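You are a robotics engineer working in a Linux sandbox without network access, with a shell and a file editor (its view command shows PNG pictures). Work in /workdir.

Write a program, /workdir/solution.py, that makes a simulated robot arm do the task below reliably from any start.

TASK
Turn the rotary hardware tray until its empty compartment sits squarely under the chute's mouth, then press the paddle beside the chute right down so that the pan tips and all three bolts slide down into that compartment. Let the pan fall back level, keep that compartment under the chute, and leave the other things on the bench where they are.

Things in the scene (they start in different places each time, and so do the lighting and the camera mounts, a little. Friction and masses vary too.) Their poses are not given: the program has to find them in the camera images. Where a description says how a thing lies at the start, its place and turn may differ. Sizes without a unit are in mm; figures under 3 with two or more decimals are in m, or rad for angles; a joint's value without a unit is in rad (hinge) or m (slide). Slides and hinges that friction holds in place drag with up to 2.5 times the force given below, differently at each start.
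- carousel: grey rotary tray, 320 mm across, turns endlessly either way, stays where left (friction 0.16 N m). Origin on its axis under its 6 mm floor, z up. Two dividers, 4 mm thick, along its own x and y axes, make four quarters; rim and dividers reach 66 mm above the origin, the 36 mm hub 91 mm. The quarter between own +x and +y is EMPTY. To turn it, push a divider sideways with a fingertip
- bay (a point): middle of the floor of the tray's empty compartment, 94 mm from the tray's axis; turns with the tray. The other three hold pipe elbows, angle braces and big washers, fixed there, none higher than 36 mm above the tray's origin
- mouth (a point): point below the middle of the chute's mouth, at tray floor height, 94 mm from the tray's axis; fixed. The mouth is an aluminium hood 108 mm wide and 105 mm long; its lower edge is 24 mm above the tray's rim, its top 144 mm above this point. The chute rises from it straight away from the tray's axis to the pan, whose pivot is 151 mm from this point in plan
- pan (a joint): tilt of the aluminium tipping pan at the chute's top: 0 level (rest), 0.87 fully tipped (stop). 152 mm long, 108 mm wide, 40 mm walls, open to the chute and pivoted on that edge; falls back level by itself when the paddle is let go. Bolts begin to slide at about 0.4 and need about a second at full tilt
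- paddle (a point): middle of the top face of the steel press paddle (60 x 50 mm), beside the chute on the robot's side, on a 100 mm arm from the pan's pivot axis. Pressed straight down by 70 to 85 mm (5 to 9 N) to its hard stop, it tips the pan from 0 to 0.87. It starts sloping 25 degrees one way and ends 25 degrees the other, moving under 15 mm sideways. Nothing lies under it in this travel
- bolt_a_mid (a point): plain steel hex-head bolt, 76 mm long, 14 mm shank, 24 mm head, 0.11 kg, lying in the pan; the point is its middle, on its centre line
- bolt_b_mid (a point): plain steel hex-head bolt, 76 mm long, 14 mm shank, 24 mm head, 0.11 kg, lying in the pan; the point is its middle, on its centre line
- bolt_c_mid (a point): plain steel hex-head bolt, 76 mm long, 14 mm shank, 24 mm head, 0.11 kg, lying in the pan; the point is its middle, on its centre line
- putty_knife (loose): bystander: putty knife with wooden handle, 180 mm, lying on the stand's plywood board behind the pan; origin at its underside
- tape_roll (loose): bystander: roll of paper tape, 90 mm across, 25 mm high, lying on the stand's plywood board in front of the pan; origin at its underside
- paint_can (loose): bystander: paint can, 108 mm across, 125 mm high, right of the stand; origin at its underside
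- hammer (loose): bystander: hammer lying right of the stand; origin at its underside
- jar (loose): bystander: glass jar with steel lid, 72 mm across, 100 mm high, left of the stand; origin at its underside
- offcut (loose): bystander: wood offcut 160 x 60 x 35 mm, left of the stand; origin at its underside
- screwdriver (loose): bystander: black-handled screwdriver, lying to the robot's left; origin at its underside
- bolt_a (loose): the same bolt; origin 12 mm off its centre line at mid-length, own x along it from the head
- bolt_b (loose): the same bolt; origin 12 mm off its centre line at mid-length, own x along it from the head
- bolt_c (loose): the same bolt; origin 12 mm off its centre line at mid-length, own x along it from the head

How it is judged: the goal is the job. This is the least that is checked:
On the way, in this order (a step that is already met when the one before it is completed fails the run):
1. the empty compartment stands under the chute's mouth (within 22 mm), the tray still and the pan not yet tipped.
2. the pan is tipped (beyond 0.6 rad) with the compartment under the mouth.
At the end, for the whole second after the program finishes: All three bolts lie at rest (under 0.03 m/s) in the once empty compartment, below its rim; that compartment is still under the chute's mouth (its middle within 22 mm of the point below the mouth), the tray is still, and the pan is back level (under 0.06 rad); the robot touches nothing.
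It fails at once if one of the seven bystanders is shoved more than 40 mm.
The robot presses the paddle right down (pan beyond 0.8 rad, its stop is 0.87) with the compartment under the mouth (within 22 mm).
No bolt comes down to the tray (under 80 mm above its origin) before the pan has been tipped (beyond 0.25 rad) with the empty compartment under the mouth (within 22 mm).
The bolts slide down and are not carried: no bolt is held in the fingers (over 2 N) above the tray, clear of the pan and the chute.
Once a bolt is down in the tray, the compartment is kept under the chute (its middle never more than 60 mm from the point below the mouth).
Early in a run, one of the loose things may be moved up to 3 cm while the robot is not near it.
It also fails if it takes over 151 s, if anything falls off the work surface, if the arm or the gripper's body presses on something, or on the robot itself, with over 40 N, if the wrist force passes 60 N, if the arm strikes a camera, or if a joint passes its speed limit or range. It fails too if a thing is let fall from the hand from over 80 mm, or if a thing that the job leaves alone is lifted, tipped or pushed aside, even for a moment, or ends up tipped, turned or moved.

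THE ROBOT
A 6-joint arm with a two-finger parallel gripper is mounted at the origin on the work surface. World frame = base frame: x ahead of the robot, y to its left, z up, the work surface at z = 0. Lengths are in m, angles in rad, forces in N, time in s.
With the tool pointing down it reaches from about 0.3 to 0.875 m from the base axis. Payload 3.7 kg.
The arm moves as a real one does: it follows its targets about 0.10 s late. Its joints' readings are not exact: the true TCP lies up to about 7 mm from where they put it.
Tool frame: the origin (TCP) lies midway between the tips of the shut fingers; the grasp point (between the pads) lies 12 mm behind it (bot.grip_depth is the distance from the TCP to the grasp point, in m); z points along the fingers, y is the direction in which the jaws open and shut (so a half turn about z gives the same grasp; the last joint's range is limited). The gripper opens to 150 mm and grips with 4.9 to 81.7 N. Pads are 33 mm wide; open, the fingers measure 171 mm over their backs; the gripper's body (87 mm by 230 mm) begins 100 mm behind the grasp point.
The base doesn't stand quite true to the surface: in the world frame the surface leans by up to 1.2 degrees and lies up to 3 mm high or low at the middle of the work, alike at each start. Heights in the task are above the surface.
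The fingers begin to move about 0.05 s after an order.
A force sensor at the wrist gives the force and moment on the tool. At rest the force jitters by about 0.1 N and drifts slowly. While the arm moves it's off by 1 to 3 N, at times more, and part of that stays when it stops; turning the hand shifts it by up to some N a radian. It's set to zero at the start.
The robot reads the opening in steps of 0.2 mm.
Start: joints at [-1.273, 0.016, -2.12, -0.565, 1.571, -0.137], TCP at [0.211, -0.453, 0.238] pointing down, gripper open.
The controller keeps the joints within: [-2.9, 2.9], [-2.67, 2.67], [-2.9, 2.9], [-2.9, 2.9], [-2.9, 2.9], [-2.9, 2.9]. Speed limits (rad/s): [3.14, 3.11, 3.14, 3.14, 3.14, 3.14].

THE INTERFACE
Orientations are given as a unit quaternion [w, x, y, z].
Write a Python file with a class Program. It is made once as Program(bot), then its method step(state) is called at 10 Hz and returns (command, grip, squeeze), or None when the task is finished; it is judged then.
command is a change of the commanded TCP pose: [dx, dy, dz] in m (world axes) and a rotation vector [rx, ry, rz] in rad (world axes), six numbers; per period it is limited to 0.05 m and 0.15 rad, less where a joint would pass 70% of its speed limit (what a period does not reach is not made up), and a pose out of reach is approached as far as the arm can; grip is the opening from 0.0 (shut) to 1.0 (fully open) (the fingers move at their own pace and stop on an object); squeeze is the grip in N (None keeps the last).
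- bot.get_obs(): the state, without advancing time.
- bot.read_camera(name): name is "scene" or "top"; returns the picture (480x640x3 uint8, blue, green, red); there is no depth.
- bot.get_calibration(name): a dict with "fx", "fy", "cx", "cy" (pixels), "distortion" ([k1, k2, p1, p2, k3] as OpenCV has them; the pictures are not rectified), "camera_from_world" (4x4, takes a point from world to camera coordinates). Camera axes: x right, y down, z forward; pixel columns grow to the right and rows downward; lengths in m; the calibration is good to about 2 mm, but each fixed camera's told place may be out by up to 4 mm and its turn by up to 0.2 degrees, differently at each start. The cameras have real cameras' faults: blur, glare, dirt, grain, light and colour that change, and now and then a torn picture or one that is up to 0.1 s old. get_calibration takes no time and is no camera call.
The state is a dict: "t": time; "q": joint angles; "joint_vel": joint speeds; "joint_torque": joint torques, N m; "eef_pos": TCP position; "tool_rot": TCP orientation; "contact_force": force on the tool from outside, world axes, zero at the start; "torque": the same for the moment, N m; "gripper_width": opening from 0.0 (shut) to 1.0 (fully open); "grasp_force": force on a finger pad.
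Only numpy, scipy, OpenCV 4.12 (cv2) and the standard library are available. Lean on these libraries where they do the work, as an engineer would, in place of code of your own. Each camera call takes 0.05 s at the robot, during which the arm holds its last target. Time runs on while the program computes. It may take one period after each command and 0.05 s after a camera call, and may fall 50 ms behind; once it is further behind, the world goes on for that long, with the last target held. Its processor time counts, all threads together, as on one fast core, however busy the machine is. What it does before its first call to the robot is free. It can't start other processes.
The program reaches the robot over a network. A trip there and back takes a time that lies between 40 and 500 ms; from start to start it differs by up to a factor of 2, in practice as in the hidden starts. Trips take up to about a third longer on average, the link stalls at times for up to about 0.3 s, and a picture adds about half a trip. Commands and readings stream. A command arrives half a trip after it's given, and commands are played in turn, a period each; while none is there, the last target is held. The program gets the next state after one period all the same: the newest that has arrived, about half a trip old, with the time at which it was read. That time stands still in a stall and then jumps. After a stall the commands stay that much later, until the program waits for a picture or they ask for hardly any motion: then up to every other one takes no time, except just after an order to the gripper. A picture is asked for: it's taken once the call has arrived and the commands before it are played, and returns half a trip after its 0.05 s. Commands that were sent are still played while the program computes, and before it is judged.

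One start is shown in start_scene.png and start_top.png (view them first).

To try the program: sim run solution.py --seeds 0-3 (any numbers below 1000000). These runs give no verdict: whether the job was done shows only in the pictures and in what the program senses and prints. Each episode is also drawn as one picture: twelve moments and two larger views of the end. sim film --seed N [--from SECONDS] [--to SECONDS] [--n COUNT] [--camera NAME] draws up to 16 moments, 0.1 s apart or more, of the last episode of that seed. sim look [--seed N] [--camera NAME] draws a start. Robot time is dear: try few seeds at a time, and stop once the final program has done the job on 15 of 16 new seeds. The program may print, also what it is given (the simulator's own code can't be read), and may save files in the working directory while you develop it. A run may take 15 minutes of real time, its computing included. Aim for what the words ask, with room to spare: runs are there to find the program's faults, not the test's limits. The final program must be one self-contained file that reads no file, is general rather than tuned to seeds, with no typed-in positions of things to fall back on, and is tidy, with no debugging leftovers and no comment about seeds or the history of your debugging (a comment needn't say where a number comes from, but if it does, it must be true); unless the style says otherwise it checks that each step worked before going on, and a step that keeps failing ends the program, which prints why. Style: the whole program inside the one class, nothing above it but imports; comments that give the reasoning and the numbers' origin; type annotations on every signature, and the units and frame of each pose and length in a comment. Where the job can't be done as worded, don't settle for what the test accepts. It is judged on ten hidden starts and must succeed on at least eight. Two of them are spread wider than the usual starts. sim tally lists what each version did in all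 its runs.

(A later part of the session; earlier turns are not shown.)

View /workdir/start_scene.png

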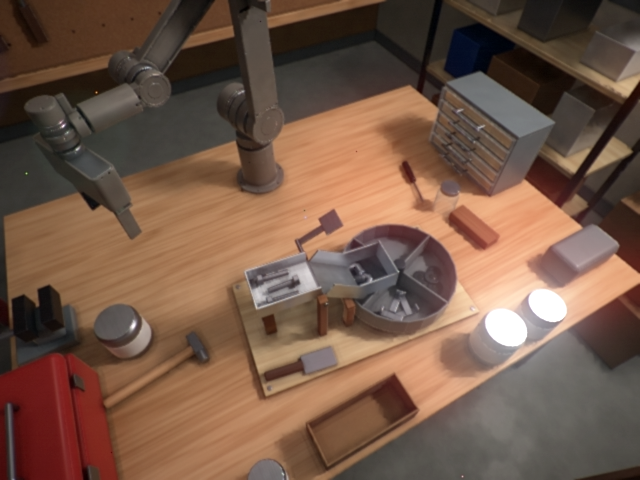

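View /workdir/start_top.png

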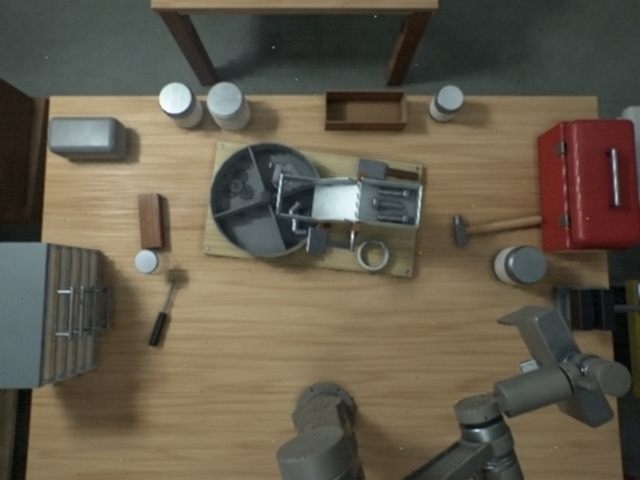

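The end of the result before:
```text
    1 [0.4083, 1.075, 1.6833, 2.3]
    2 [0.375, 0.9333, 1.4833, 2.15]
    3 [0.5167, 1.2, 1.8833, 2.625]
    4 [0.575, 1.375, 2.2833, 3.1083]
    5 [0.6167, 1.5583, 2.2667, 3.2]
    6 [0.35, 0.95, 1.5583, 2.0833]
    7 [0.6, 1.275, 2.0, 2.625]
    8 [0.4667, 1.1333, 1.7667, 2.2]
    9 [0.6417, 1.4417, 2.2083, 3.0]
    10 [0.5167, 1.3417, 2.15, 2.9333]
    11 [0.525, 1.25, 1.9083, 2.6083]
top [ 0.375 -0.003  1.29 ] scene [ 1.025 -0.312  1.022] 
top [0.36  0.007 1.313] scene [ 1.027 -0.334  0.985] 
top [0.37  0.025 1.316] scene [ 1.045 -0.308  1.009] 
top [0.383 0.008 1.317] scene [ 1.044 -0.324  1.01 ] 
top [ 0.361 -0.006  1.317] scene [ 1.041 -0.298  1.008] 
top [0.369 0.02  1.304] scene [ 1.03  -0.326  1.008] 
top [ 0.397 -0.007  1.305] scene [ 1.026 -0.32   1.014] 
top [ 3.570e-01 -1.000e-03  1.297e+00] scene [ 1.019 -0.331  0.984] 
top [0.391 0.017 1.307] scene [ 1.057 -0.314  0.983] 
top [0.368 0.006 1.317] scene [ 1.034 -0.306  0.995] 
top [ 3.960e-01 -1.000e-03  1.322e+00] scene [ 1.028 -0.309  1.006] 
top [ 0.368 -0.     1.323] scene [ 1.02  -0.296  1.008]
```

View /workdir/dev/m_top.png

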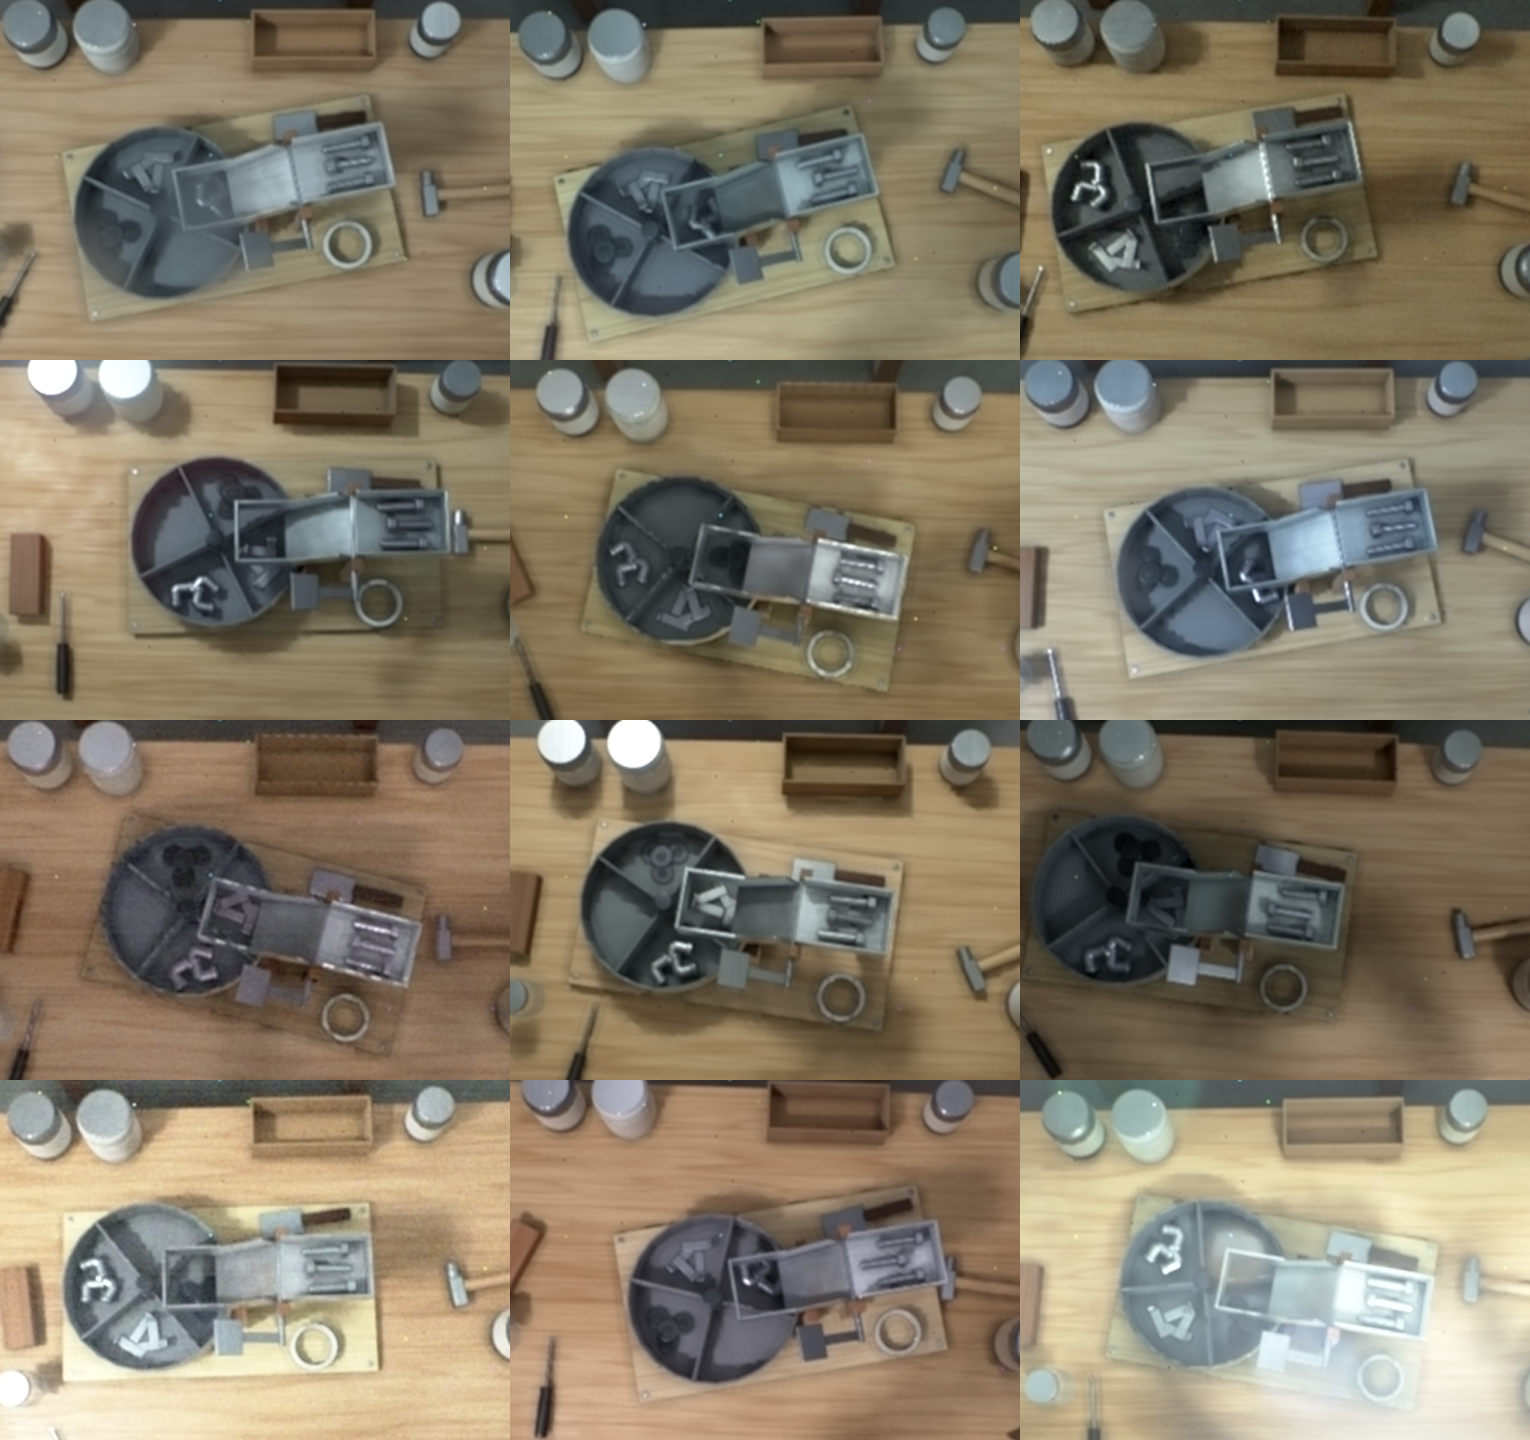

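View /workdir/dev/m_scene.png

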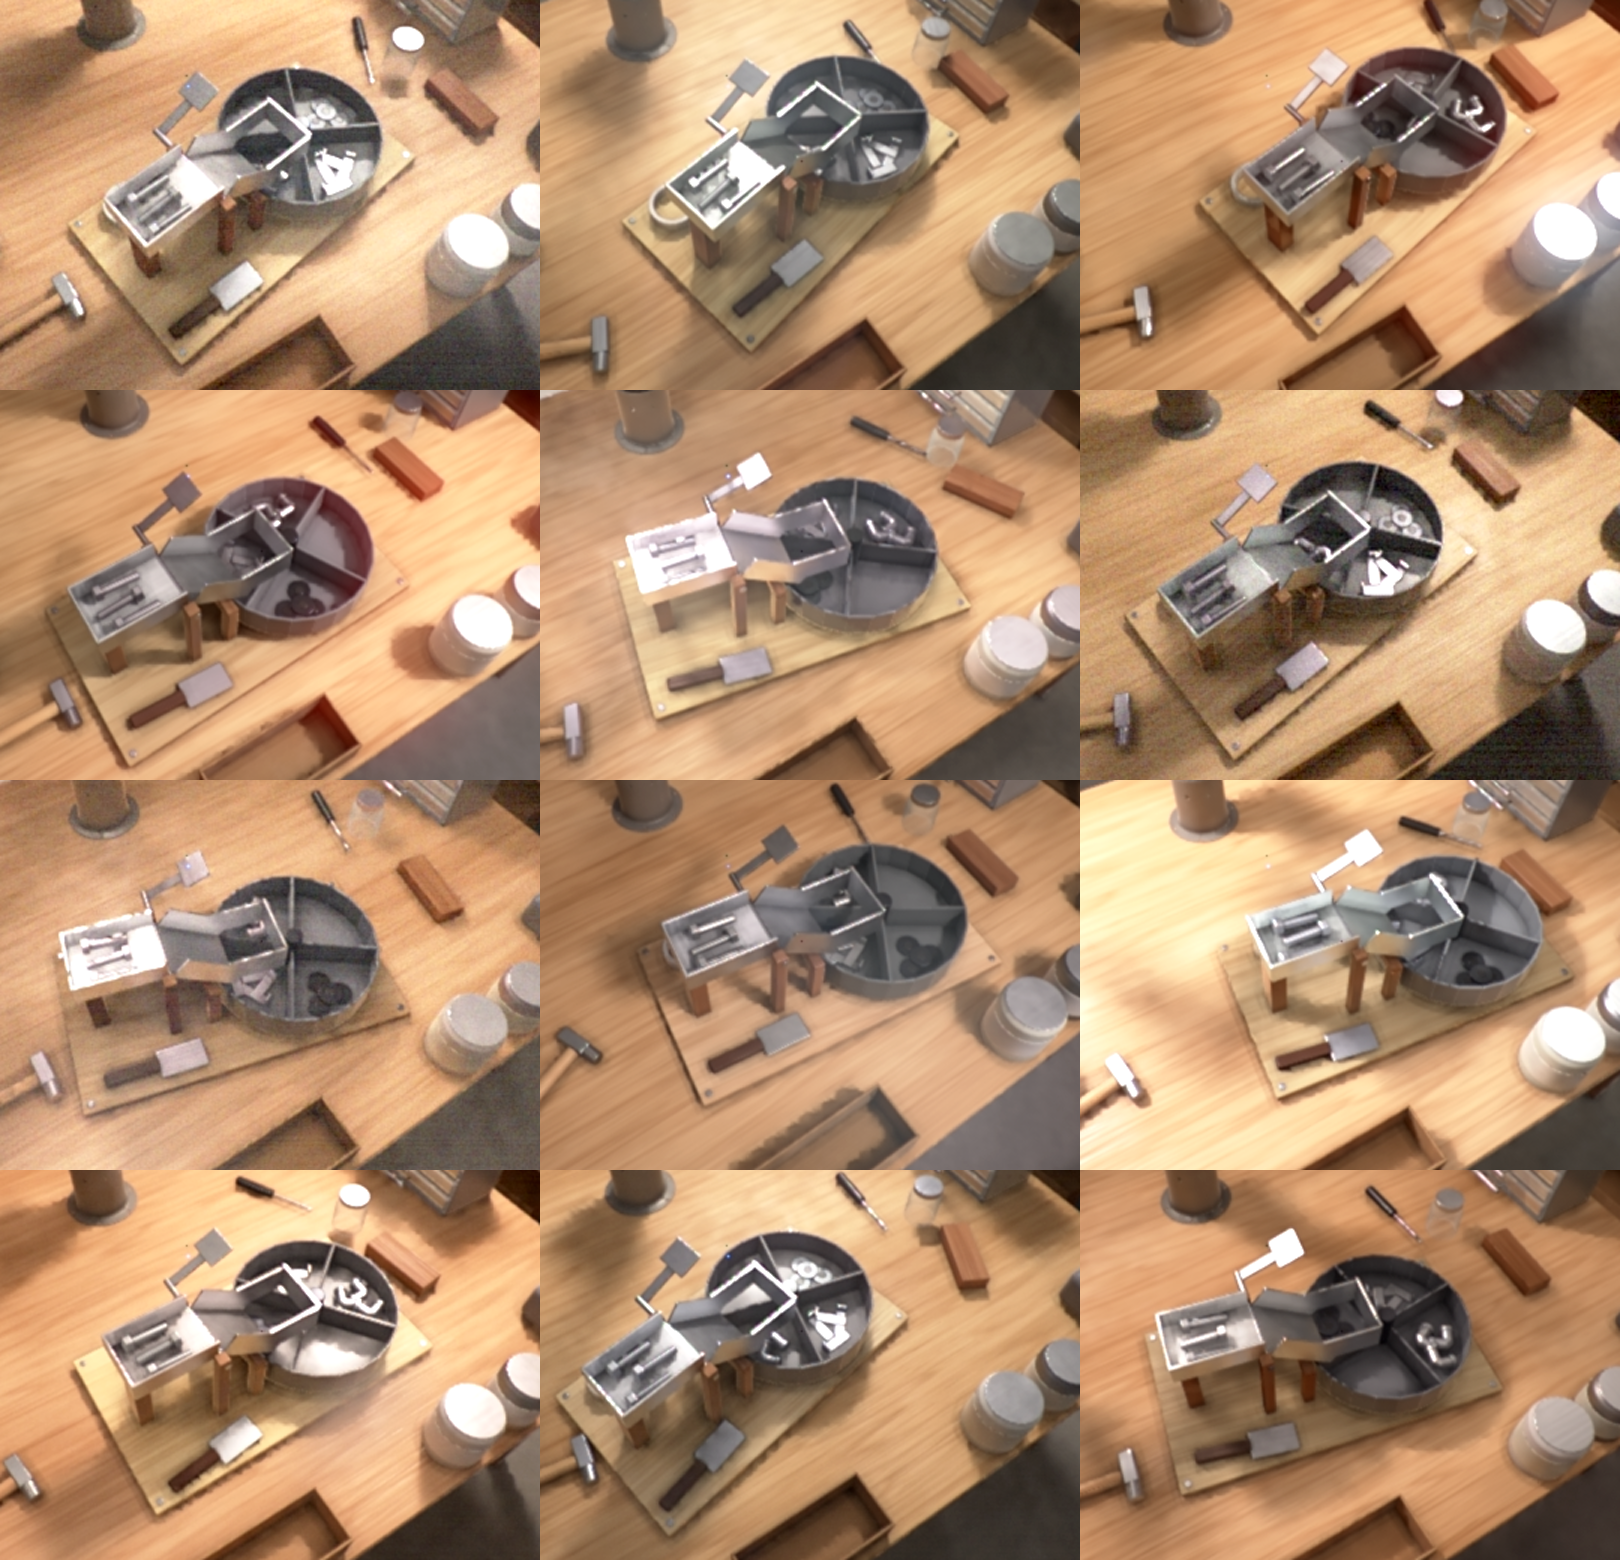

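```bash
cd /workdir; cat > dev/z.py <<'E'
import pickle,cv2,numpy as np,sys
d=pickle.load(open('data/g007.pkl','rb'))
for n,(y0,x0) in(('top',(130,180)),('scene',(180,230))):
    im=np.mean(d['im'][n],0).astype('u1')[y0:y0+210,x0:x0+270]
    cv2.imwrite(f'dev/z_{n}.png',cv2.resize(im,None,fx=5,fy=5,interpolation=cv2.INTER_CUBIC))
E
python3 dev/z.py
```

View /workdir/dev/z_top.png

View /workdir/dev/z_scene.png

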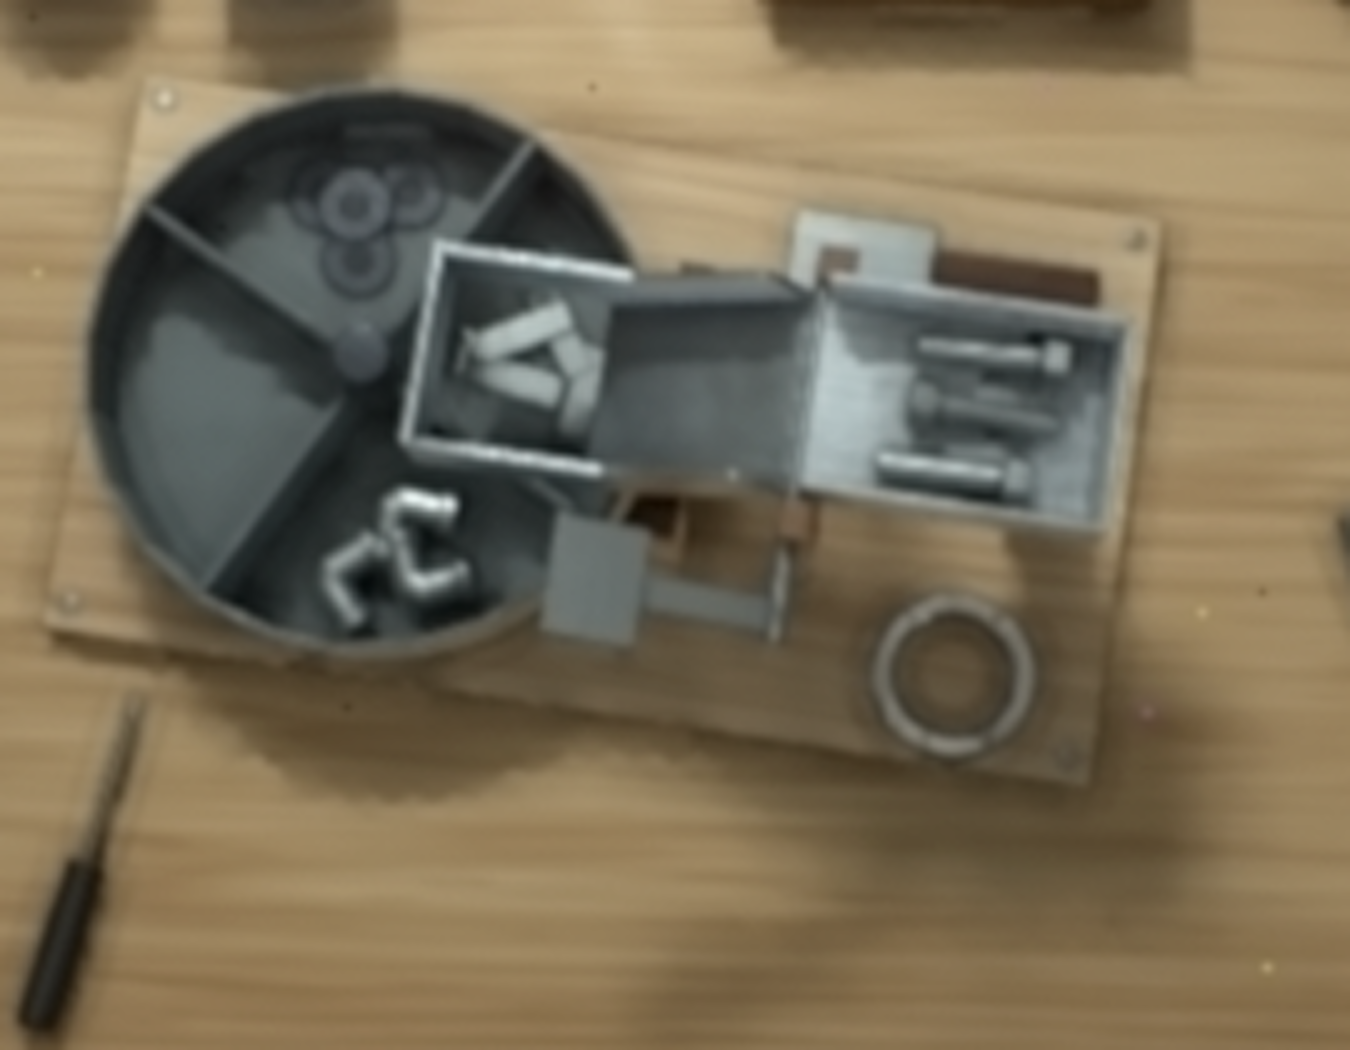

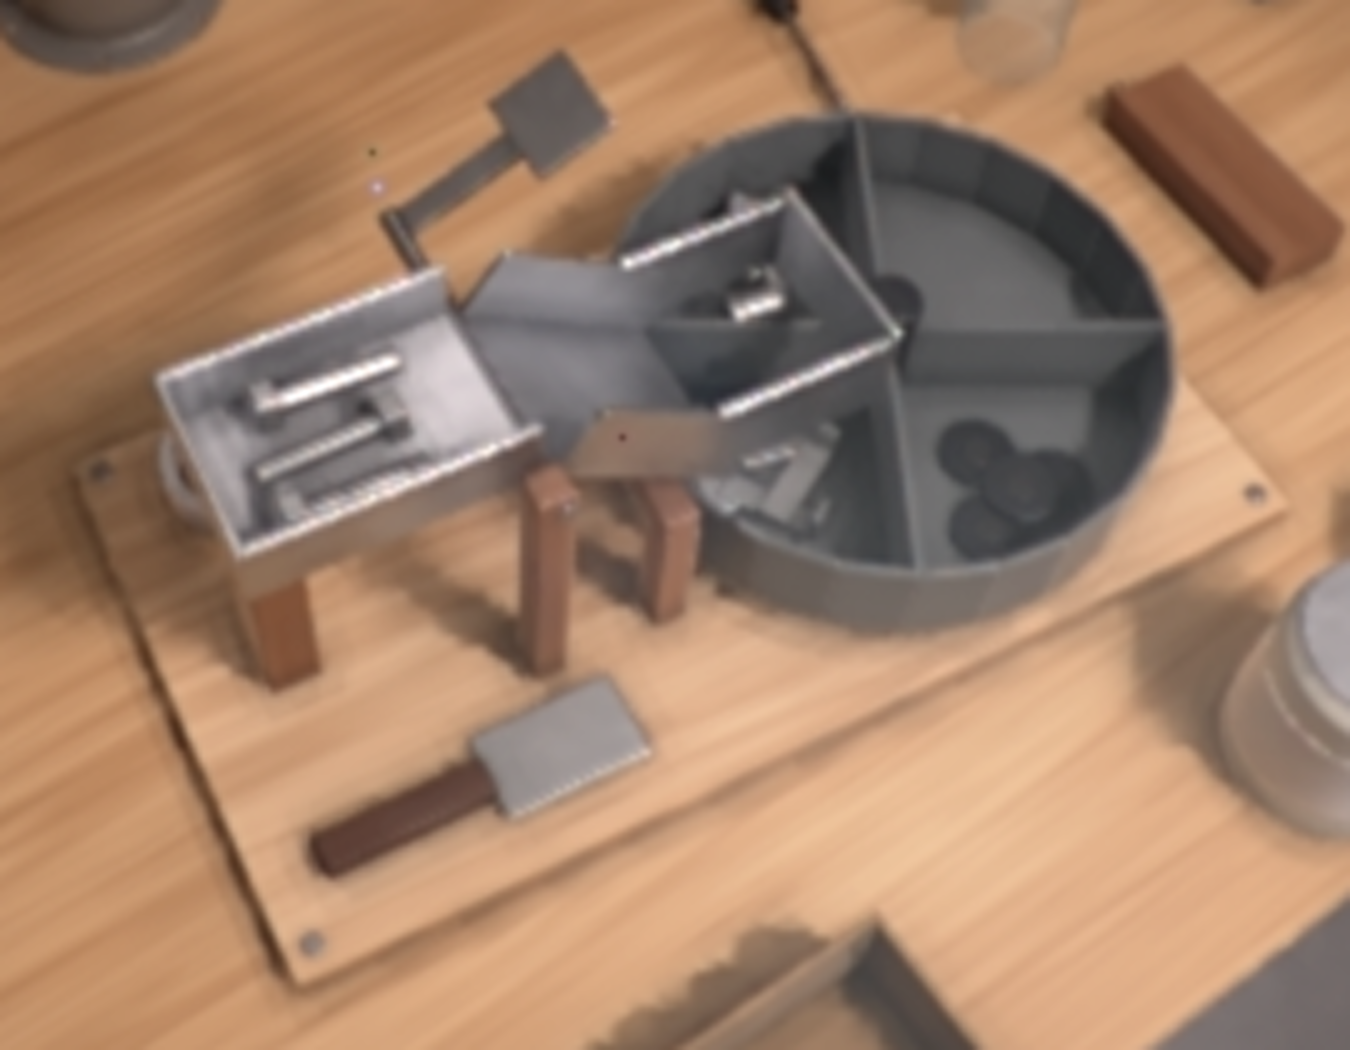

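```bash
cd /workdir; cat > dev/tri.py <<'E'
import pickle,cv2,numpy as np
d=pickle.load(open('data/g007.pkl','rb'))
off={'top':(180,130),'scene':(230,180)}
def ray(n,p):
    c=d['cal'][n];K=np.array([[c['fx'],0,c['cx']],[0,c['fy'],c['cy']],[0,0,1]])
    p=(np.array(p)+.5)/5-.5+off[n]
    x=cv2.undistortPoints(p.reshape(1,1,2),K,c['distortion']).ravel();M=c['camera_from_world']
    v=M[:3,:3].T@[*x,1];return -M[:3,:3].T@M[:3,3],v/np.linalg.norm(v)
P=dict(hoodN=((405,438),(790,193)),hoodF=((441,243),(897,335)),hood2N=((603,468),(624,265)),hood2F=((632,275),(722,413)),
panN=((1103,527),(161,379)),panF=((1127,318),(243,552)),pan0F=((832,283),(540,428)),pan0N=((806,492),(440,272)),
pad1=((541,632),(562,50)),pad2=((556,513),(612,122)),pad3=((651,530),(541,178)),pad4=((636,647),(488,103)),shaft=((776,640),(388,215)),
hub=((358,350),(893,298)),d1=((148,207),(1168,325)),d2=((533,143),(918,570)),d3=((205,590),(857,117)),
sc1=((163,98),(1254,492)),sc2=((1135,238),(311,942)),sc3=((1066,757),(99,470)),b1=((147,77),(1288,512)),b2=((1162,220),(298,982)),b3=((1088,782),(73,460)),
chF=((782,277),(606,411)),chN=((752,485),(507,254)),postF=((840,260),(552,487)))
X={}
for k,(a,b) in P.items():
    A=0;B=0;R=[ray('top',a),ray('scene',b)]
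    for o,v in R: Q=np.eye(3)-np.outer(v,v);A=A+Q;B=B+Q@o
    X[k]=np.linalg.solve(A,B);X[k+'_e']=np.linalg.norm(np.cross(X[k]-R[0][0],R[0][1]))
o=(X['d2']+X['d3'])/2;u=(X['panN']+X['panF'])/2-o;y=np.arctan2(u[1],u[0]);print(o,np.degrees(y))
for k in P:
    p=X[k]-[*o[:2],0];print(k,(1000*np.array([p[0]*np.cos(y)+p[1]*np.sin(y),-p[0]*np.sin(y)+p[1]*np.cos(y),p[2],X[k+'_e']])).round(1))
E
python3 dev/tri.py
```

```text
[0.58392406 0.20904866 0.09502557] -96.73943767806362
hoodN [ 41.  -50.4 179.2   1.1]
hoodF [ 42.7  54.2 177.5   1.3]
hood2N [143.5 -50.5 176.1   1.9]
hood2F [143.9  52.2 172.8   0.9]
panN [393.6 -52.1 233.1   1.5]
panF [3.937e+02 5.210e+01 2.319e+02 2.000e-01]
pan0F [246.3  50.4 227.1   1.6]
pan0N [247.5 -54.5 226.3   2.4]
pad1 [ 132.  -142.7  247.5    1.6]
pad2 [ 1.320e+02 -8.560e+01  2.472e+02  1.000e-01]
pad3 [175.5 -84.3 228.    2. ]
pad4 [ 176.6 -142.1  229.6    2.2]
shaft [ 243.9 -126.5  191.8    2.1]
hub [ -1.6   1.3 121.1   0.4]
d1 [-141.    71.6   93.3    3. ]
d2 [ 70.2 138.1  90.8   1.3]
d3 [ -70.2 -138.1   99.2    2.8]
sc1 [-164.8  154.8   17.9    0.5]
sc2 [423.9 150.6  21.1   0. ]
sc3 [ 4.222e+02 -1.589e+02  2.530e+01  1.000e-01]
b1 [-181.   170.     5.8    0.9]
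b2 [438.2 164.8  18.1   0.7]
b3 [ 434.8 -170.9   28.1    1.2]
chF [217.4  52.5 223.5   5.9]
chN [216.6 -52.7 223.9   7. ]
postF [249.   68.3 203.2   1.5]
```

```bash
cd /workdir; cat > dev/fit.py <<'E'
import pickle,cv2,numpy as np,glob,time
from scipy import ndimage,optimize
from scipy.spatial.transform import Rotation as Rot
def load(f):
    d=pickle.load(open(f,'rb'));V={}
    for n in('top','scene'):
        c=d['cal'][n];K=np.array([[c['fx'],0,c['cx']],[0,c['fy'],c['cy']],[0,0,1]])
        im=cv2.undistort(np.mean(d['im'][n],0).astype('f4'),K,c['distortion'])
        L=cv2.GaussianBlur(np.log(im+15),(0,0),.7)
        gx=cv2.Scharr(L,-1,1,0)/32;gy=cv2.Scharr(L,-1,0,1)/32
        z=((gx+1j*gy)**2).sum(2);e=(gx**2+gy**2).sum(2)
        z=z/np.sqrt((e+1e-9)*(e+2*cv2.GaussianBlur(e,(0,0),5)+4*np.median(e)))
        F=np.dstack([z.real,z.imag]).astype('f4')
        V[n]=dict(P=K@c['camera_from_world'][:3],im=im,F={s:cv2.GaussianBlur(F,(0,0),s) for s in(1.,2.,3.)})
    return V
G0=dict(r=158,hu=42.5,hv=53,hz=150,pu=395,pv=53,pz=202,pu0=247,cu=154,cv=-114,cz=209,a=25,b=30,bu0=-181,bu1=437,bv=169,bz=-10,aw=10)
def model(g):
    a=np.radians(np.arange(40,321,5));P=[np.c_[g['r']*np.cos(a),g['r']*np.sin(a),66+0*a]];T=[np.c_[-np.sin(a),np.cos(a),0*a]]
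    def line(p,q,n):
        p=np.array(p,float);q=np.array(q,float);P.append(p+(q-p)*((np.arange(n)+.5)/n)[:,None]);T.append(np.tile((q-p)/np.linalg.norm(q-p),(n,1)))
    c=np.array([g['cu'],g['cv'],g['cz']]);e=np.array([np.cos(.436),0,-np.sin(.436)]);v=np.array([0,1,0])
    for s in(-1,1):
        line((g['hu'],s*g['hv'],g['hz']),(144,s*g['hv'],g['hz']),12)
        line((g['pu0'],s*g['pv'],g['pz']),(g['pu'],s*g['pv'],g['pz']),14)
        line(c+s*g['a']*e-g['b']*v,c+s*g['a']*e+g['b']*v,10)
        line(c-g['a']*e+s*g['b']*v,c+g['a']*e+s*g['b']*v,10)
        line(c+30*e+s*g['aw']*v,c+90*e+s*g['aw']*v,6)
        line((100,s*g['bv'],g['bz']),(g['bu1'],s*g['bv'],g['bz']),10)
    line((g['hu'],-53,g['hz']),(g['hu'],53,g['hz']),12);line((g['pu'],-53,g['pz']),(g['pu'],53,g['pz']),12)
    line((g['bu0'],-169,g['bz']),(g['bu0'],169,g['bz']),10);line((g['bu1'],-169,g['bz']),(g['bu1'],169,g['bz']),10)
    return np.vstack(P)/1000,np.vstack(T)
def proj(v,X):
    h=X@v['P'][:,:3].T+v['P'][:,3];return h[...,:2]/h[...,2:]
def sc(v,X,T,s,sh=0):
    p=proj(v,X);d=proj(v,X+.001*T)-p;p=p+sh
    d=d[...,0]+1j*d[...,1];d=-(d/abs(d))**2
    c=[p[...,1],p[...,0]]
    return (ndimage.map_coordinates(v['F'][s][...,0],c,order=1)*d.real+ndimage.map_coordinates(v['F'][s][...,1],c,order=1)*d.imag).mean(-1)
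def tf(p,P,T):
    R=(Rot.from_rotvec([p[4],p[5],0])*Rot.from_rotvec([0,0,p[3]])).as_matrix();return P@R.T+p[:3],T@R.T
def tot(V,p,P,T,s):
    X,D=tf(p,P,T);return sc(V['top'],X,D,s,p[6:8])+sc(V['scene'],X,D,s,p[8:10])
S=np.array([.003,.003,.003,.01,.01,.01,1,1,1,1])
def refine(V,p,P,T,ss=(2.,1.)):
    for s in ss:
        r=optimize.minimize(lambda x:-tot(V,x*S,P,T,s)+.004*(x[6:]**2).sum()+.001*(x[4:6]**2).sum(),p/S,method='BFGS',options=dict(eps=.05,maxiter=30,gtol=1e-3));p=r.x*S
    return p,-r.fun
def find(V):
    P,T=model(G0);a=np.radians(np.arange(0,360,10));C=np.c_[np.cos(a),np.sin(a),0*a]*.158+[0,0,.095];D=np.c_[-np.sin(a),np.cos(a),0*a]
    g=np.stack(np.meshgrid(np.arange(.3,.85,.007),np.arange(-.5,.5,.007),[0]),-1)[:,:,0]
    m=sum(sc(v,g[:,:,None]+C,D,2.) for v in V.values())
    pk=np.argwhere(m==ndimage.maximum_filter(m,5));pk=sorted(pk,key=lambda k:-m[tuple(k)])[:3]
    c=[np.r_[g[tuple(k)][:2],.029,y,np.zeros(6)] for k in pk for y in np.radians(np.arange(-180,180,2))]
    p=max(c,key=lambda p:tot(V,p,P,T,3.));print([round(m[tuple(k)],2) for k in pk],end=' ')
    return refine(V,p,P,T)
def draw(VV,ps,g,name):
    P,T=model(g)
    for n in('top','scene'):
        o=[]
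        for V,p in zip(VV,ps):
            q=proj(V[n],tf(p,P,T)[0])+(p[6:8] if n=='top' else p[8:10]);x,y=((q.min(0)+q.max(0))/2-[135,100]).astype(int)
            im=cv2.resize(V[n]['im'][y:y+200,x:x+270].astype('u1'),None,fx=2,fy=2,interpolation=cv2.INTER_CUBIC)
            for a in (q-[x,y]+.5)*2-.5: cv2.circle(im,tuple(np.round(a).astype(int)),1,(0,0,255),-1)
            o.append(im)
        cv2.imwrite(f'dev/{name}_{n}.png',np.vstack([np.hstack(o[i:i+3]) for i in range(0,12,3)]))
if __name__=='__main__':
    np.set_printoptions(precision=4,suppress=True,linewidth=200)
    VV=[load(f) for f in sorted(glob.glob('data/g*.pkl'))];ps=[]
    for V in VV:
        t=time.time();p,s=find(V);print(p,round(s,3),round(time.time()-t,2));ps.append(p)
    g=dict(G0);free=[k for k in g if k not in('hz','hu')]
    for it in range(4):
        def f(x):
            P,T=model({**g,**dict(zip(free,x))});return -sum(tot(V,p,P,T,1.) for V,p in zip(VV,ps))*10
        r=optimize.minimize(f,[g[k] for k in free],method='BFGS',options=dict(eps=.1,maxiter=20));g.update(zip(free,r.x))
        P,T=model(g);ps=[refine(V,p,P,T,(1.,))[0] for V,p in zip(VV,ps)];print({k:round(float(v),1) for k,v in g.items()},r.fun)
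    print(np.array(ps));pickle.dump((ps,g),open('dev/ps.pkl','wb'));draw(VV,ps,g,'f')
E
OMP_NUM_THREADS=1 python3 dev/fit.py
```

View /workdir/dev/f_top.png

View /workdir/dev/f_scene.png

```text
[np.float64(0.68), np.float64(0.24), np.float64(0.24)] [ 0.5369  0.1643  0.0338 -1.384  -0.0001  0.0153 -0.5896 -0.6619 -0.4154 -0.2912] 0.947 0.39
[np.float64(0.71), np.float64(0.26), np.float64(0.26)] [ 0.5084  0.2138  0.0239 -1.3449  0.0102  0.0121 -1.1114  0.3884 -0.3008  0.5793] 0.987 0.4
[np.float64(0.73), np.float64(0.25), np.float64(0.22)] [ 0.5468  0.2538  0.0296 -1.3733  0.0019  0.0084 -0.0936 -0.3993 -0.091  -0.3835] 0.926 0.31
[np.float64(0.73), np.float64(0.3), np.float64(0.28)] [ 0.5767  0.1005  0.0247 -1.5225 -0.0003  0.0132 -0.2287  0.1766  0.0522 -0.1331] 0.936 0.42
[np.float64(0.72), np.float64(0.27), np.float64(0.24)] [ 0.5693  0.1758  0.0327 -1.7499  0.0046  0.0145 -0.2759  0.2259  0.4144 -0.114 ] 0.955 0.36
[np.float64(0.75), np.float64(0.26), np.float64(0.25)] [ 0.5308  0.1289  0.0267 -1.4047  0.0008  0.0109 -0.474   0.1875 -0.072   0.0708] 0.933 0.31
[np.float64(0.63), np.float64(0.28), np.float64(0.27)] [ 0.5847  0.1185  0.0303 -1.8069 -0.0028  0.0083 -0.2075  0.4073  0.4319  0.4099] 0.841 0.29
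[np.float64(0.7), np.float64(0.3), np.float64(0.25)] [ 0.5824  0.2091  0.0271 -1.6924  0.0059  0.0115 -0.0871  0.2117  0.5548 -0.3432] 0.987 0.35
[np.float64(0.65), np.float64(0.28), np.float64(0.26)] [ 0.5922  0.2824  0.0249 -1.673  -0.0057  0.0014 -0.401   0.2876  0.1792  0.4501] 0.91 0.43
[np.float64(0.68), np.float64(0.29), np.float64(0.27)] [ 0.5597  0.201   0.0291 -1.5628  0.0038  0.0133 -0.271  -0.7798 -0.2803 -0.6409] 0.977 0.36
[np.float64(0.69), np.float64(0.32), np.float64(0.3)] [ 0.5017  0.0901  0.0275 -1.3751  0.0088  0.0147  0.3025  0.433   0.8242 -0.0859] 0.96 0.41
[np.float64(0.69), np.float64(0.3), np.float64(0.29)] [ 0.557   0.1506  0.0264 -1.7401 -0.0024  0.0152 -0.8704  0.4101 -0.4176  0.2188] 0.948 0.35
{'r': 157.7, 'hu': 42.5, 'hv': 55.3, 'hz': 150.0, 'pu': 397.0, 'pv': 54.7, 'pz': 203.1, 'pu0': 250.4, 'cu': 153.1, 'cv': -114.9, 'cz': 207.7, 'a': 23.0, 'b': 29.4, 'bu0': -180.3, 'bu1': 437.6, 'bv': 169.0, 'bz': -10.6, 'aw': 9.3} -115.85768667588938
{'r': 157.6, 'hu': 42.5, 'hv': 55.8, 'hz': 150.0, 'pu': 397.2, 'pv': 55.0, 'pz': 203.2, 'pu0': 250.5, 'cu': 153.1, 'cv': -115.0, 'cz': 207.7, 'a': 23.0, 'b': 29.3, 'bu0': -180.3, 'bu1': 437.9, 'bv': 169.1, 'bz': -10.7, 'aw': 9.2} -116.57136054457618
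{'r': 157.6, 'hu': 42.5, 'hv': 55.8, 'hz': 150.0, 'pu': 397.3, 'pv': 55.1, 'pz': 203.7, 'pu0': 253.3, 'cu': 153.1, 'cv': -115.0, 'cz': 207.8, 'a': 23.0, 'b': 29.3, 'bu0': -180.1, 'bu1': 438.0, 'bv': 169.0, 'bz': -11.5, 'aw': 9.2} -116.75701553751045
{'r': 157.6, 'hu': 42.5, 'hv': 55.9, 'hz': 150.0, 'pu': 397.5, 'pv': 55.2, 'pz': 203.8, 'pu0': 253.4, 'cu': 153.1, 'cv': -115.0, 'cz': 207.9, 'a': 23.0, 'b': 29.3, 'bu0': -180.1, 'bu1': 438.1, 'bv': 169.0, 'bz': -11.3, 'aw': 9.2} -116.80578194237299
[[ 0.5361  0.1653  0.0325 -1.3848  0.0024  0.0148 -0.6002 -0.894  -0.3942 -0.4728]
 [ 0.508   0.2139  0.0239 -1.3447  0.01    0.0121 -1.0802  0.2815 -0.2138  0.4952]
 [ 0.5467  0.254   0.0297 -1.3693  0.0005  0.0141 -0.1456 -0.6068 -0.1645 -0.4778]
 [ 0.5766  0.1007  0.024  -1.5243 -0.0005  0.0149  0.087  -0.1574  0.3233 -0.2879]
 [ 0.5689  0.1769  0.0307 -1.751   0.0072  0.0112 -0.2135  0.2241  0.501  -0.1039]
 [ 0.5303  0.1291  0.0263 -1.4063  0.0057  0.0153 -0.3879  0.0322  0.1577 -0.0354]
 [ 0.5841  0.1193  0.0285 -1.8103  0.0009  0.0083 -0.1926  0.4567  0.6612  0.2573]
 [ 0.5825  0.2091  0.0267 -1.6932  0.004   0.0128  0.1127  0.0474  0.732  -0.4557]
 [ 0.5922  0.2822  0.0241 -1.6809  0.003   0.0069 -0.5136  0.3263  0.1294  0.6098]
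 [ 0.5591  0.2016  0.0279 -1.5619  0.0044  0.0118 -0.2803 -1.0048 -0.2325 -0.7474]
 [ 0.5012  0.0903  0.0269 -1.3751  0.0083  0.0143  0.3378  0.4201  0.9565 -0.1287]
 [ 0.5573  0.1498  0.027  -1.7481  0.0028  0.0156 -0.7293  0.1267 -0.0646  0.2953]]
```

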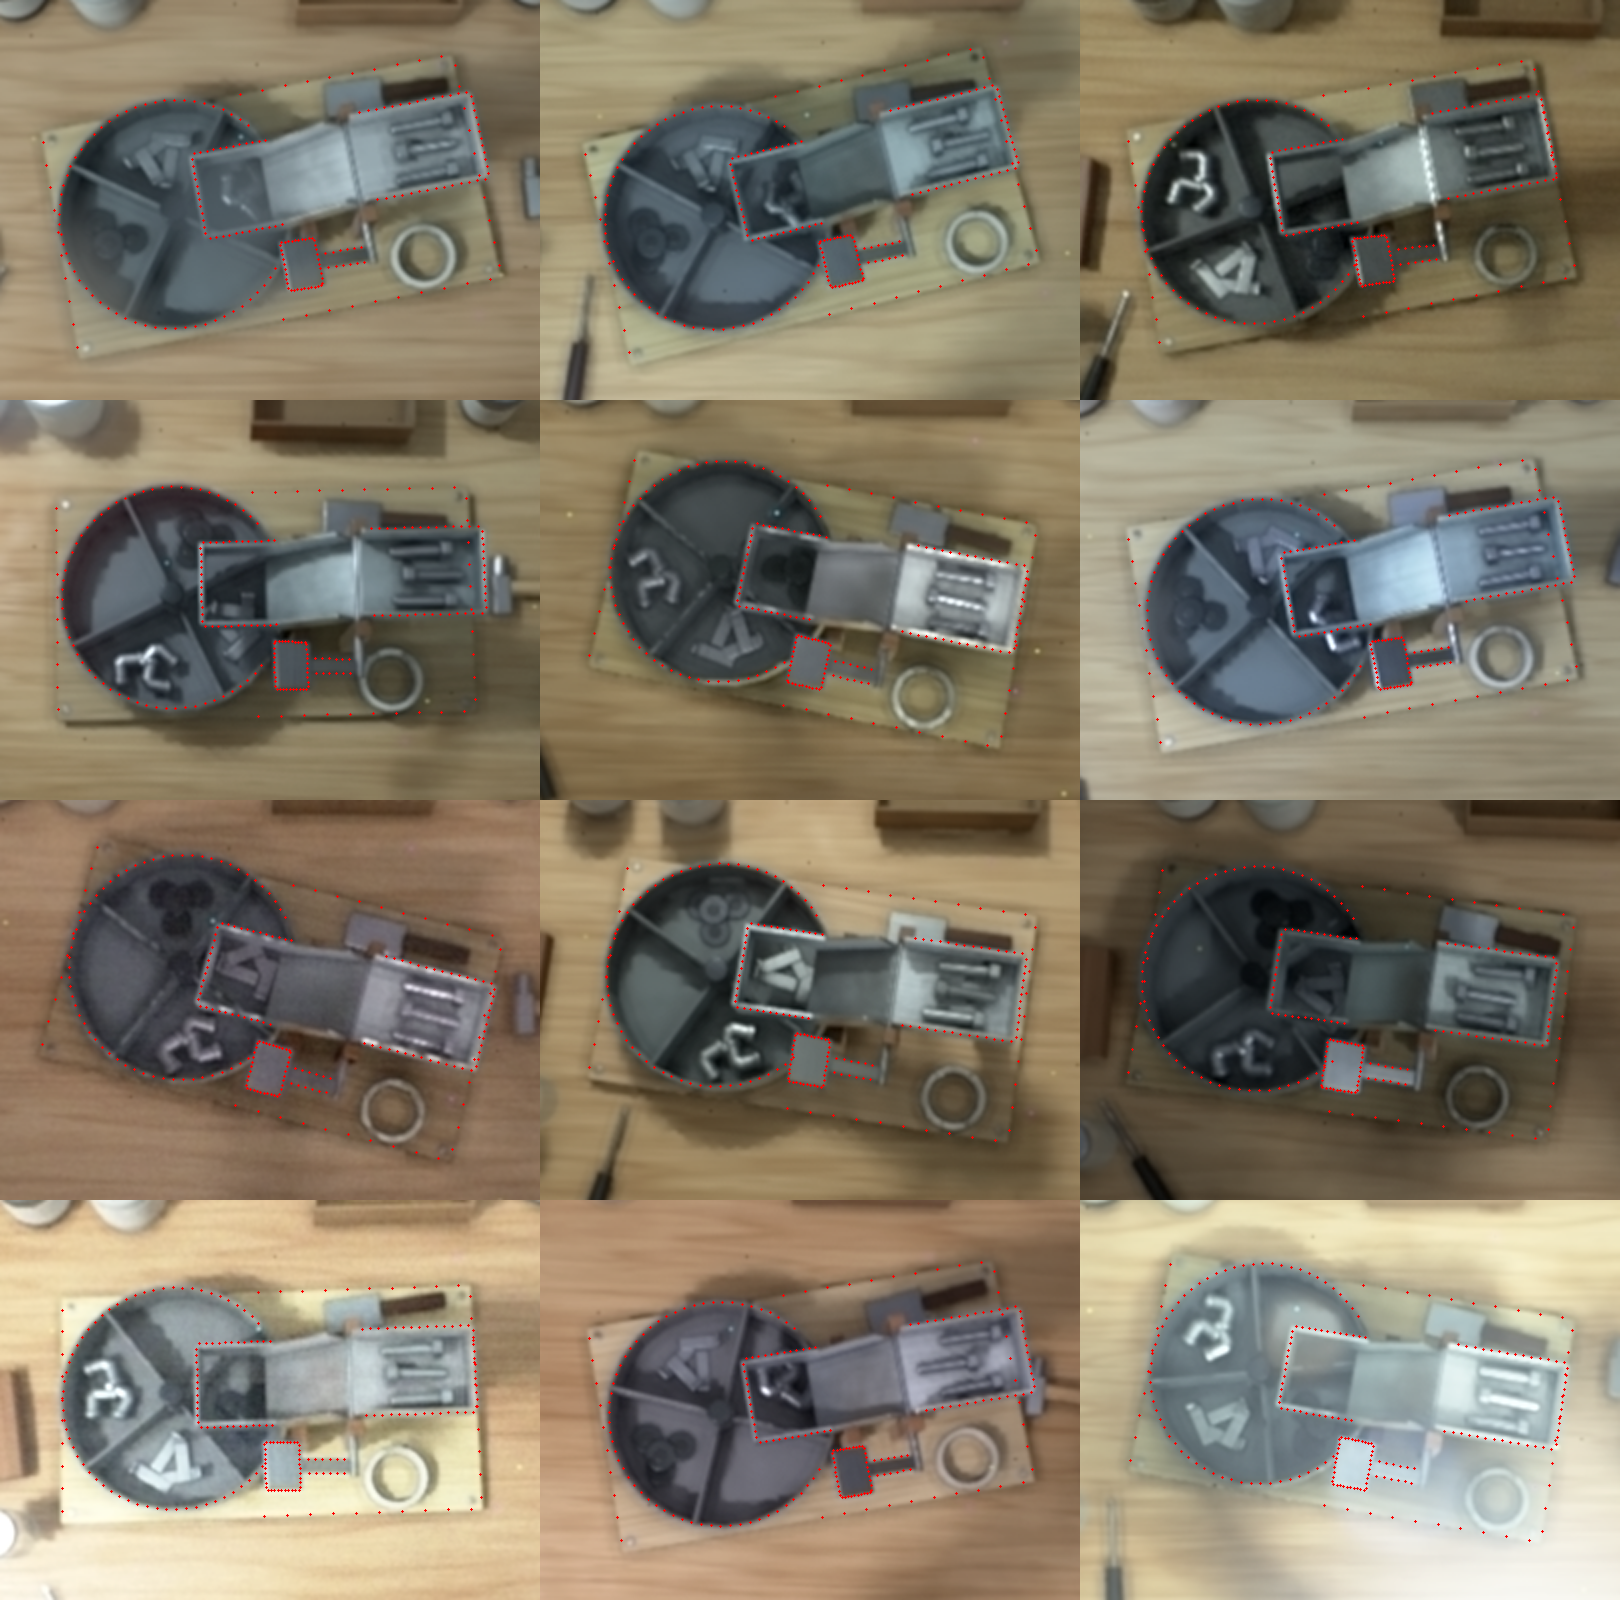

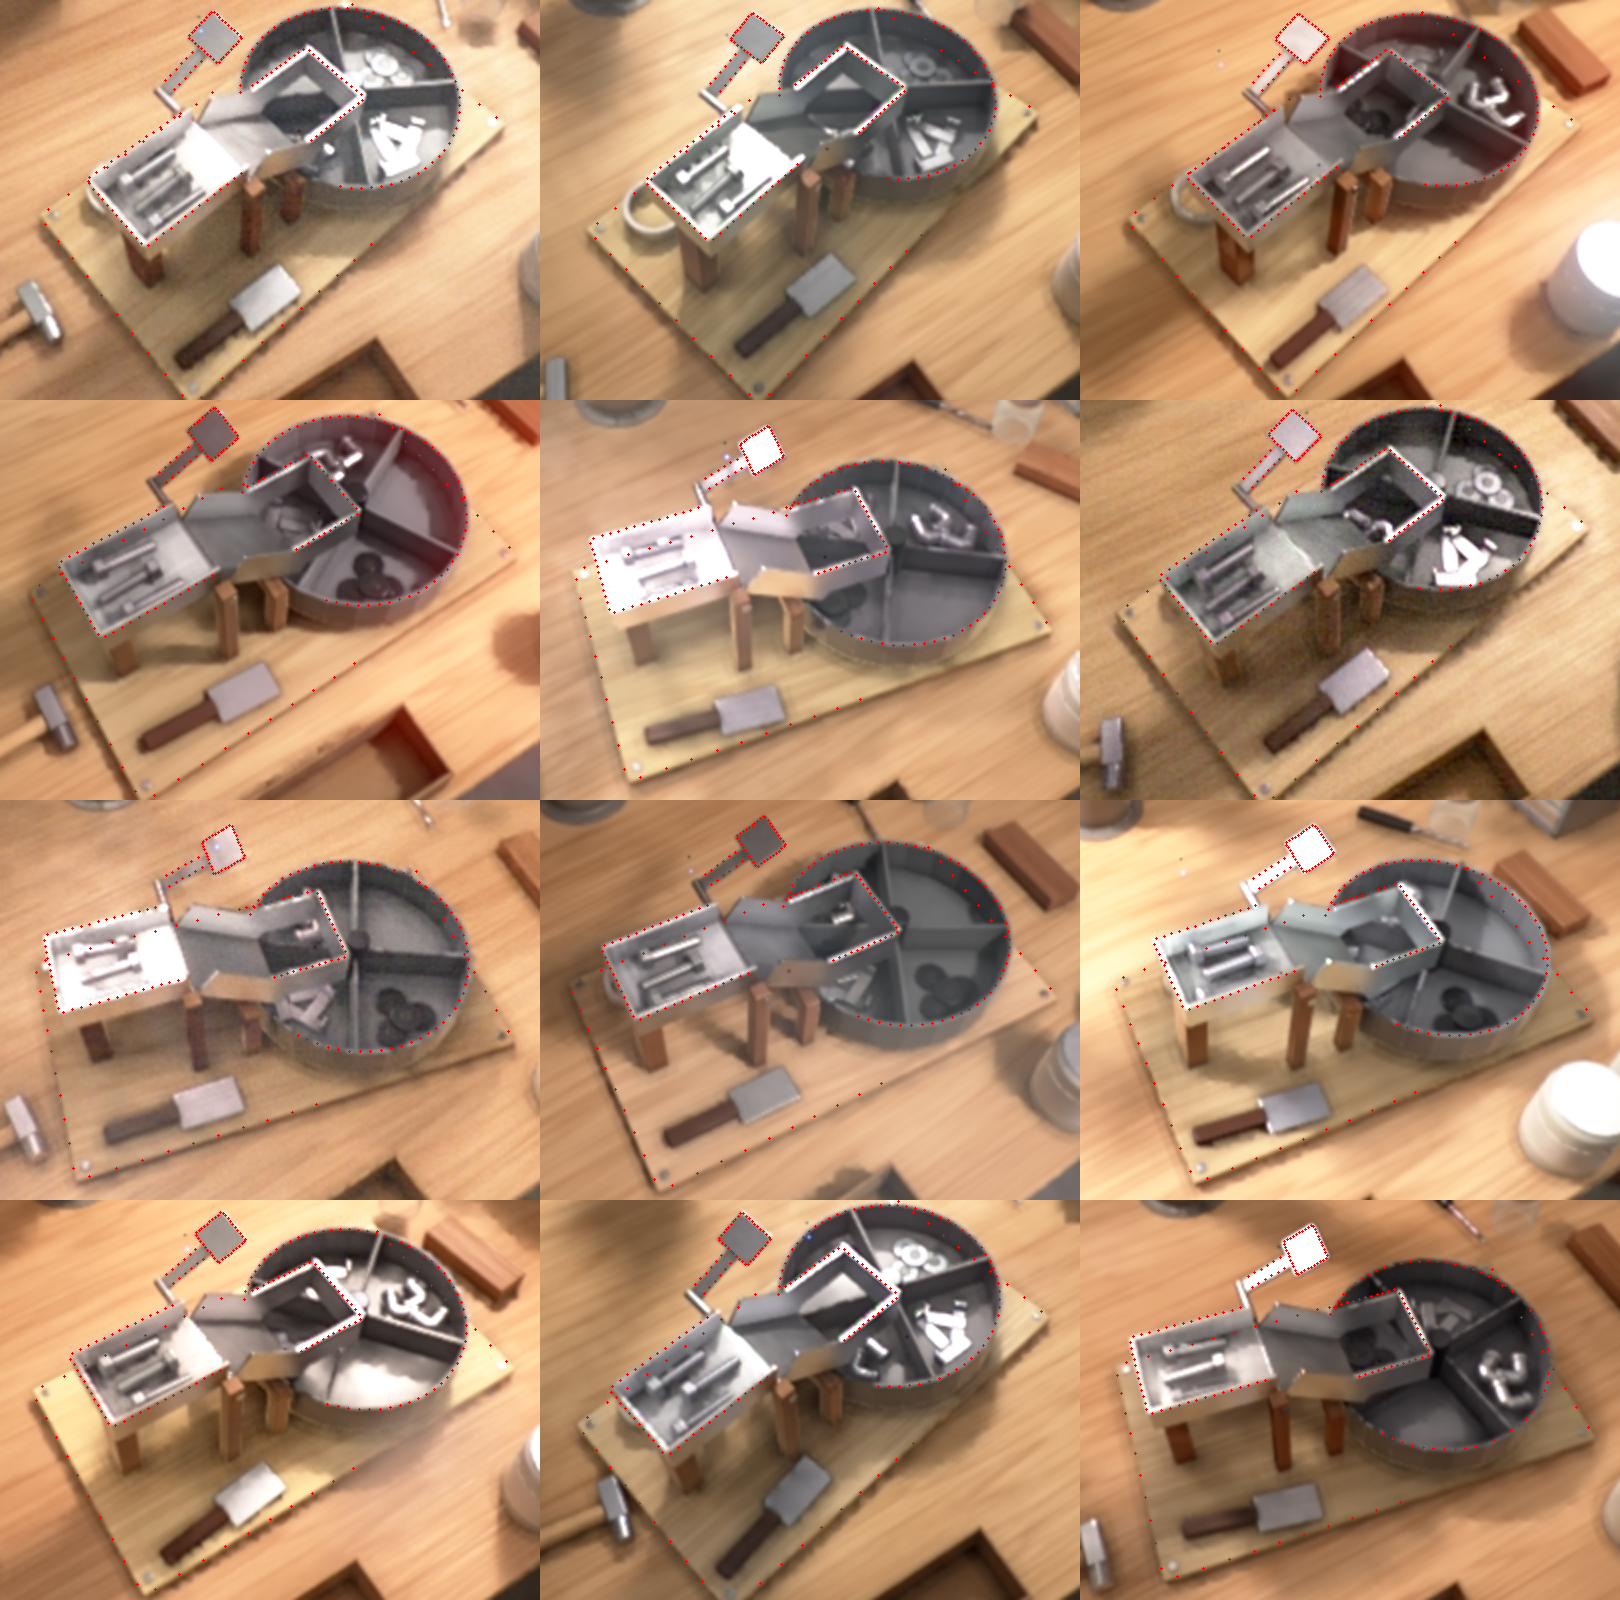

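```bash
cd /workdir; cat > dev/div.py <<'E'
from fit import *
VV=[load(f) for f in sorted(glob.glob('data/g*.pkl'))][:12];ps,g=pickle.load(open('dev/ps.pkl','rb'))
approx=[275,272,65,160,80,290,175,180,160,280,75,280,70] # rough bay direction
approx=[275,272,65,160,80,290,185,180,180,75,275,75]
out={'top':[],'scene':[]}
for V,p,ap in zip(VV,ps,approx):
    A=np.radians(np.arange(0,90,.5));r=np.arange(.03,.151,.005)
    a=A[:,None,None]+np.arange(4)[:,None]*np.pi/2+0*r
    T=np.stack([np.cos(a),np.sin(a),0*a],-1);P=T*r[:,None]+[0,0,.066]
    X,D=tf(p,P.reshape(len(A),-1,3),T.reshape(len(A),-1,3));res=[];R=0
    for n,sh in(('top',p[6:8]),('scene',p[8:10])):
        s=sc(V[n],X,D,1.,sh);L=np.log(V[n]['im'].mean(2)+15)
        def sm(Y):
            q=proj(V[n],Y)+sh;return ndimage.map_coordinates(L,[q[...,1],q[...,0]],order=1)
        N=np.cross(D,[0,0,1])*.006;c=sm(X);rd=np.clip(np.minimum(c-sm(X+N),c-sm(X-N)),-.03,.15).mean(1)
        rd-=np.median(rd);R=R+rd
        res+=[np.degrees(A[s.argmax()]),round(s.max(),2),np.degrees(A[rd.argmax()]),round(rd.max(),3)]
    k=R.argmax();far=np.abs((np.arange(180)-k+90)%180-90)>12
    print(np.round(res,3),np.degrees(A[k]),R.max().round(3),R[far].max().round(3))
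    th=np.degrees(A[k]);th+=90*round((ap-45-th)/90);th=np.radians(th)
    gx,gy=np.meshgrid(np.arange(-160,160)/1000,-np.arange(-160,160)/1000)
    P=np.stack([gx*np.cos(th)-gy*np.sin(th),gx*np.sin(th)+gy*np.cos(th),.012+0*gx],-1)
    for n,sh in(('top',p[6:8]),('scene',p[8:10])):
        q=(proj(V[n],tf(p,P,P)[0])+sh).astype('f4');im=cv2.remap(V[n]['im'],q[...,0],q[...,1],cv2.INTER_CUBIC)
        out[n].append(np.clip(im*110/np.median(im),0,255).astype('u1'))
for n,o in out.items(): cv2.imwrite(f'dev/r_{n}.png',np.vstack([np.hstack(o[i:i+4]) for i in range(0,12,4)]))
E
PYTHONPATH=dev python3 dev/div.py
```

View /workdir/dev/r_top.png

View /workdir/dev/r_scene.png

```text
Traceback (most recent call last):
  File "/workdir/dev/div.py", line 1, in <module>
    from fit import *
  File "/workdir/dev/fit.py", line 1, in <module>
    import pickle,cv2,numpy as np,glob,time
ModuleNotFoundError: No module named 'cv2'
```

```text
The path /workdir/dev/r_top.png does not exist. Please provide a valid path.
```

```text
The path /workdir/dev/r_scene.png does not exist. Please provide a valid path.
```

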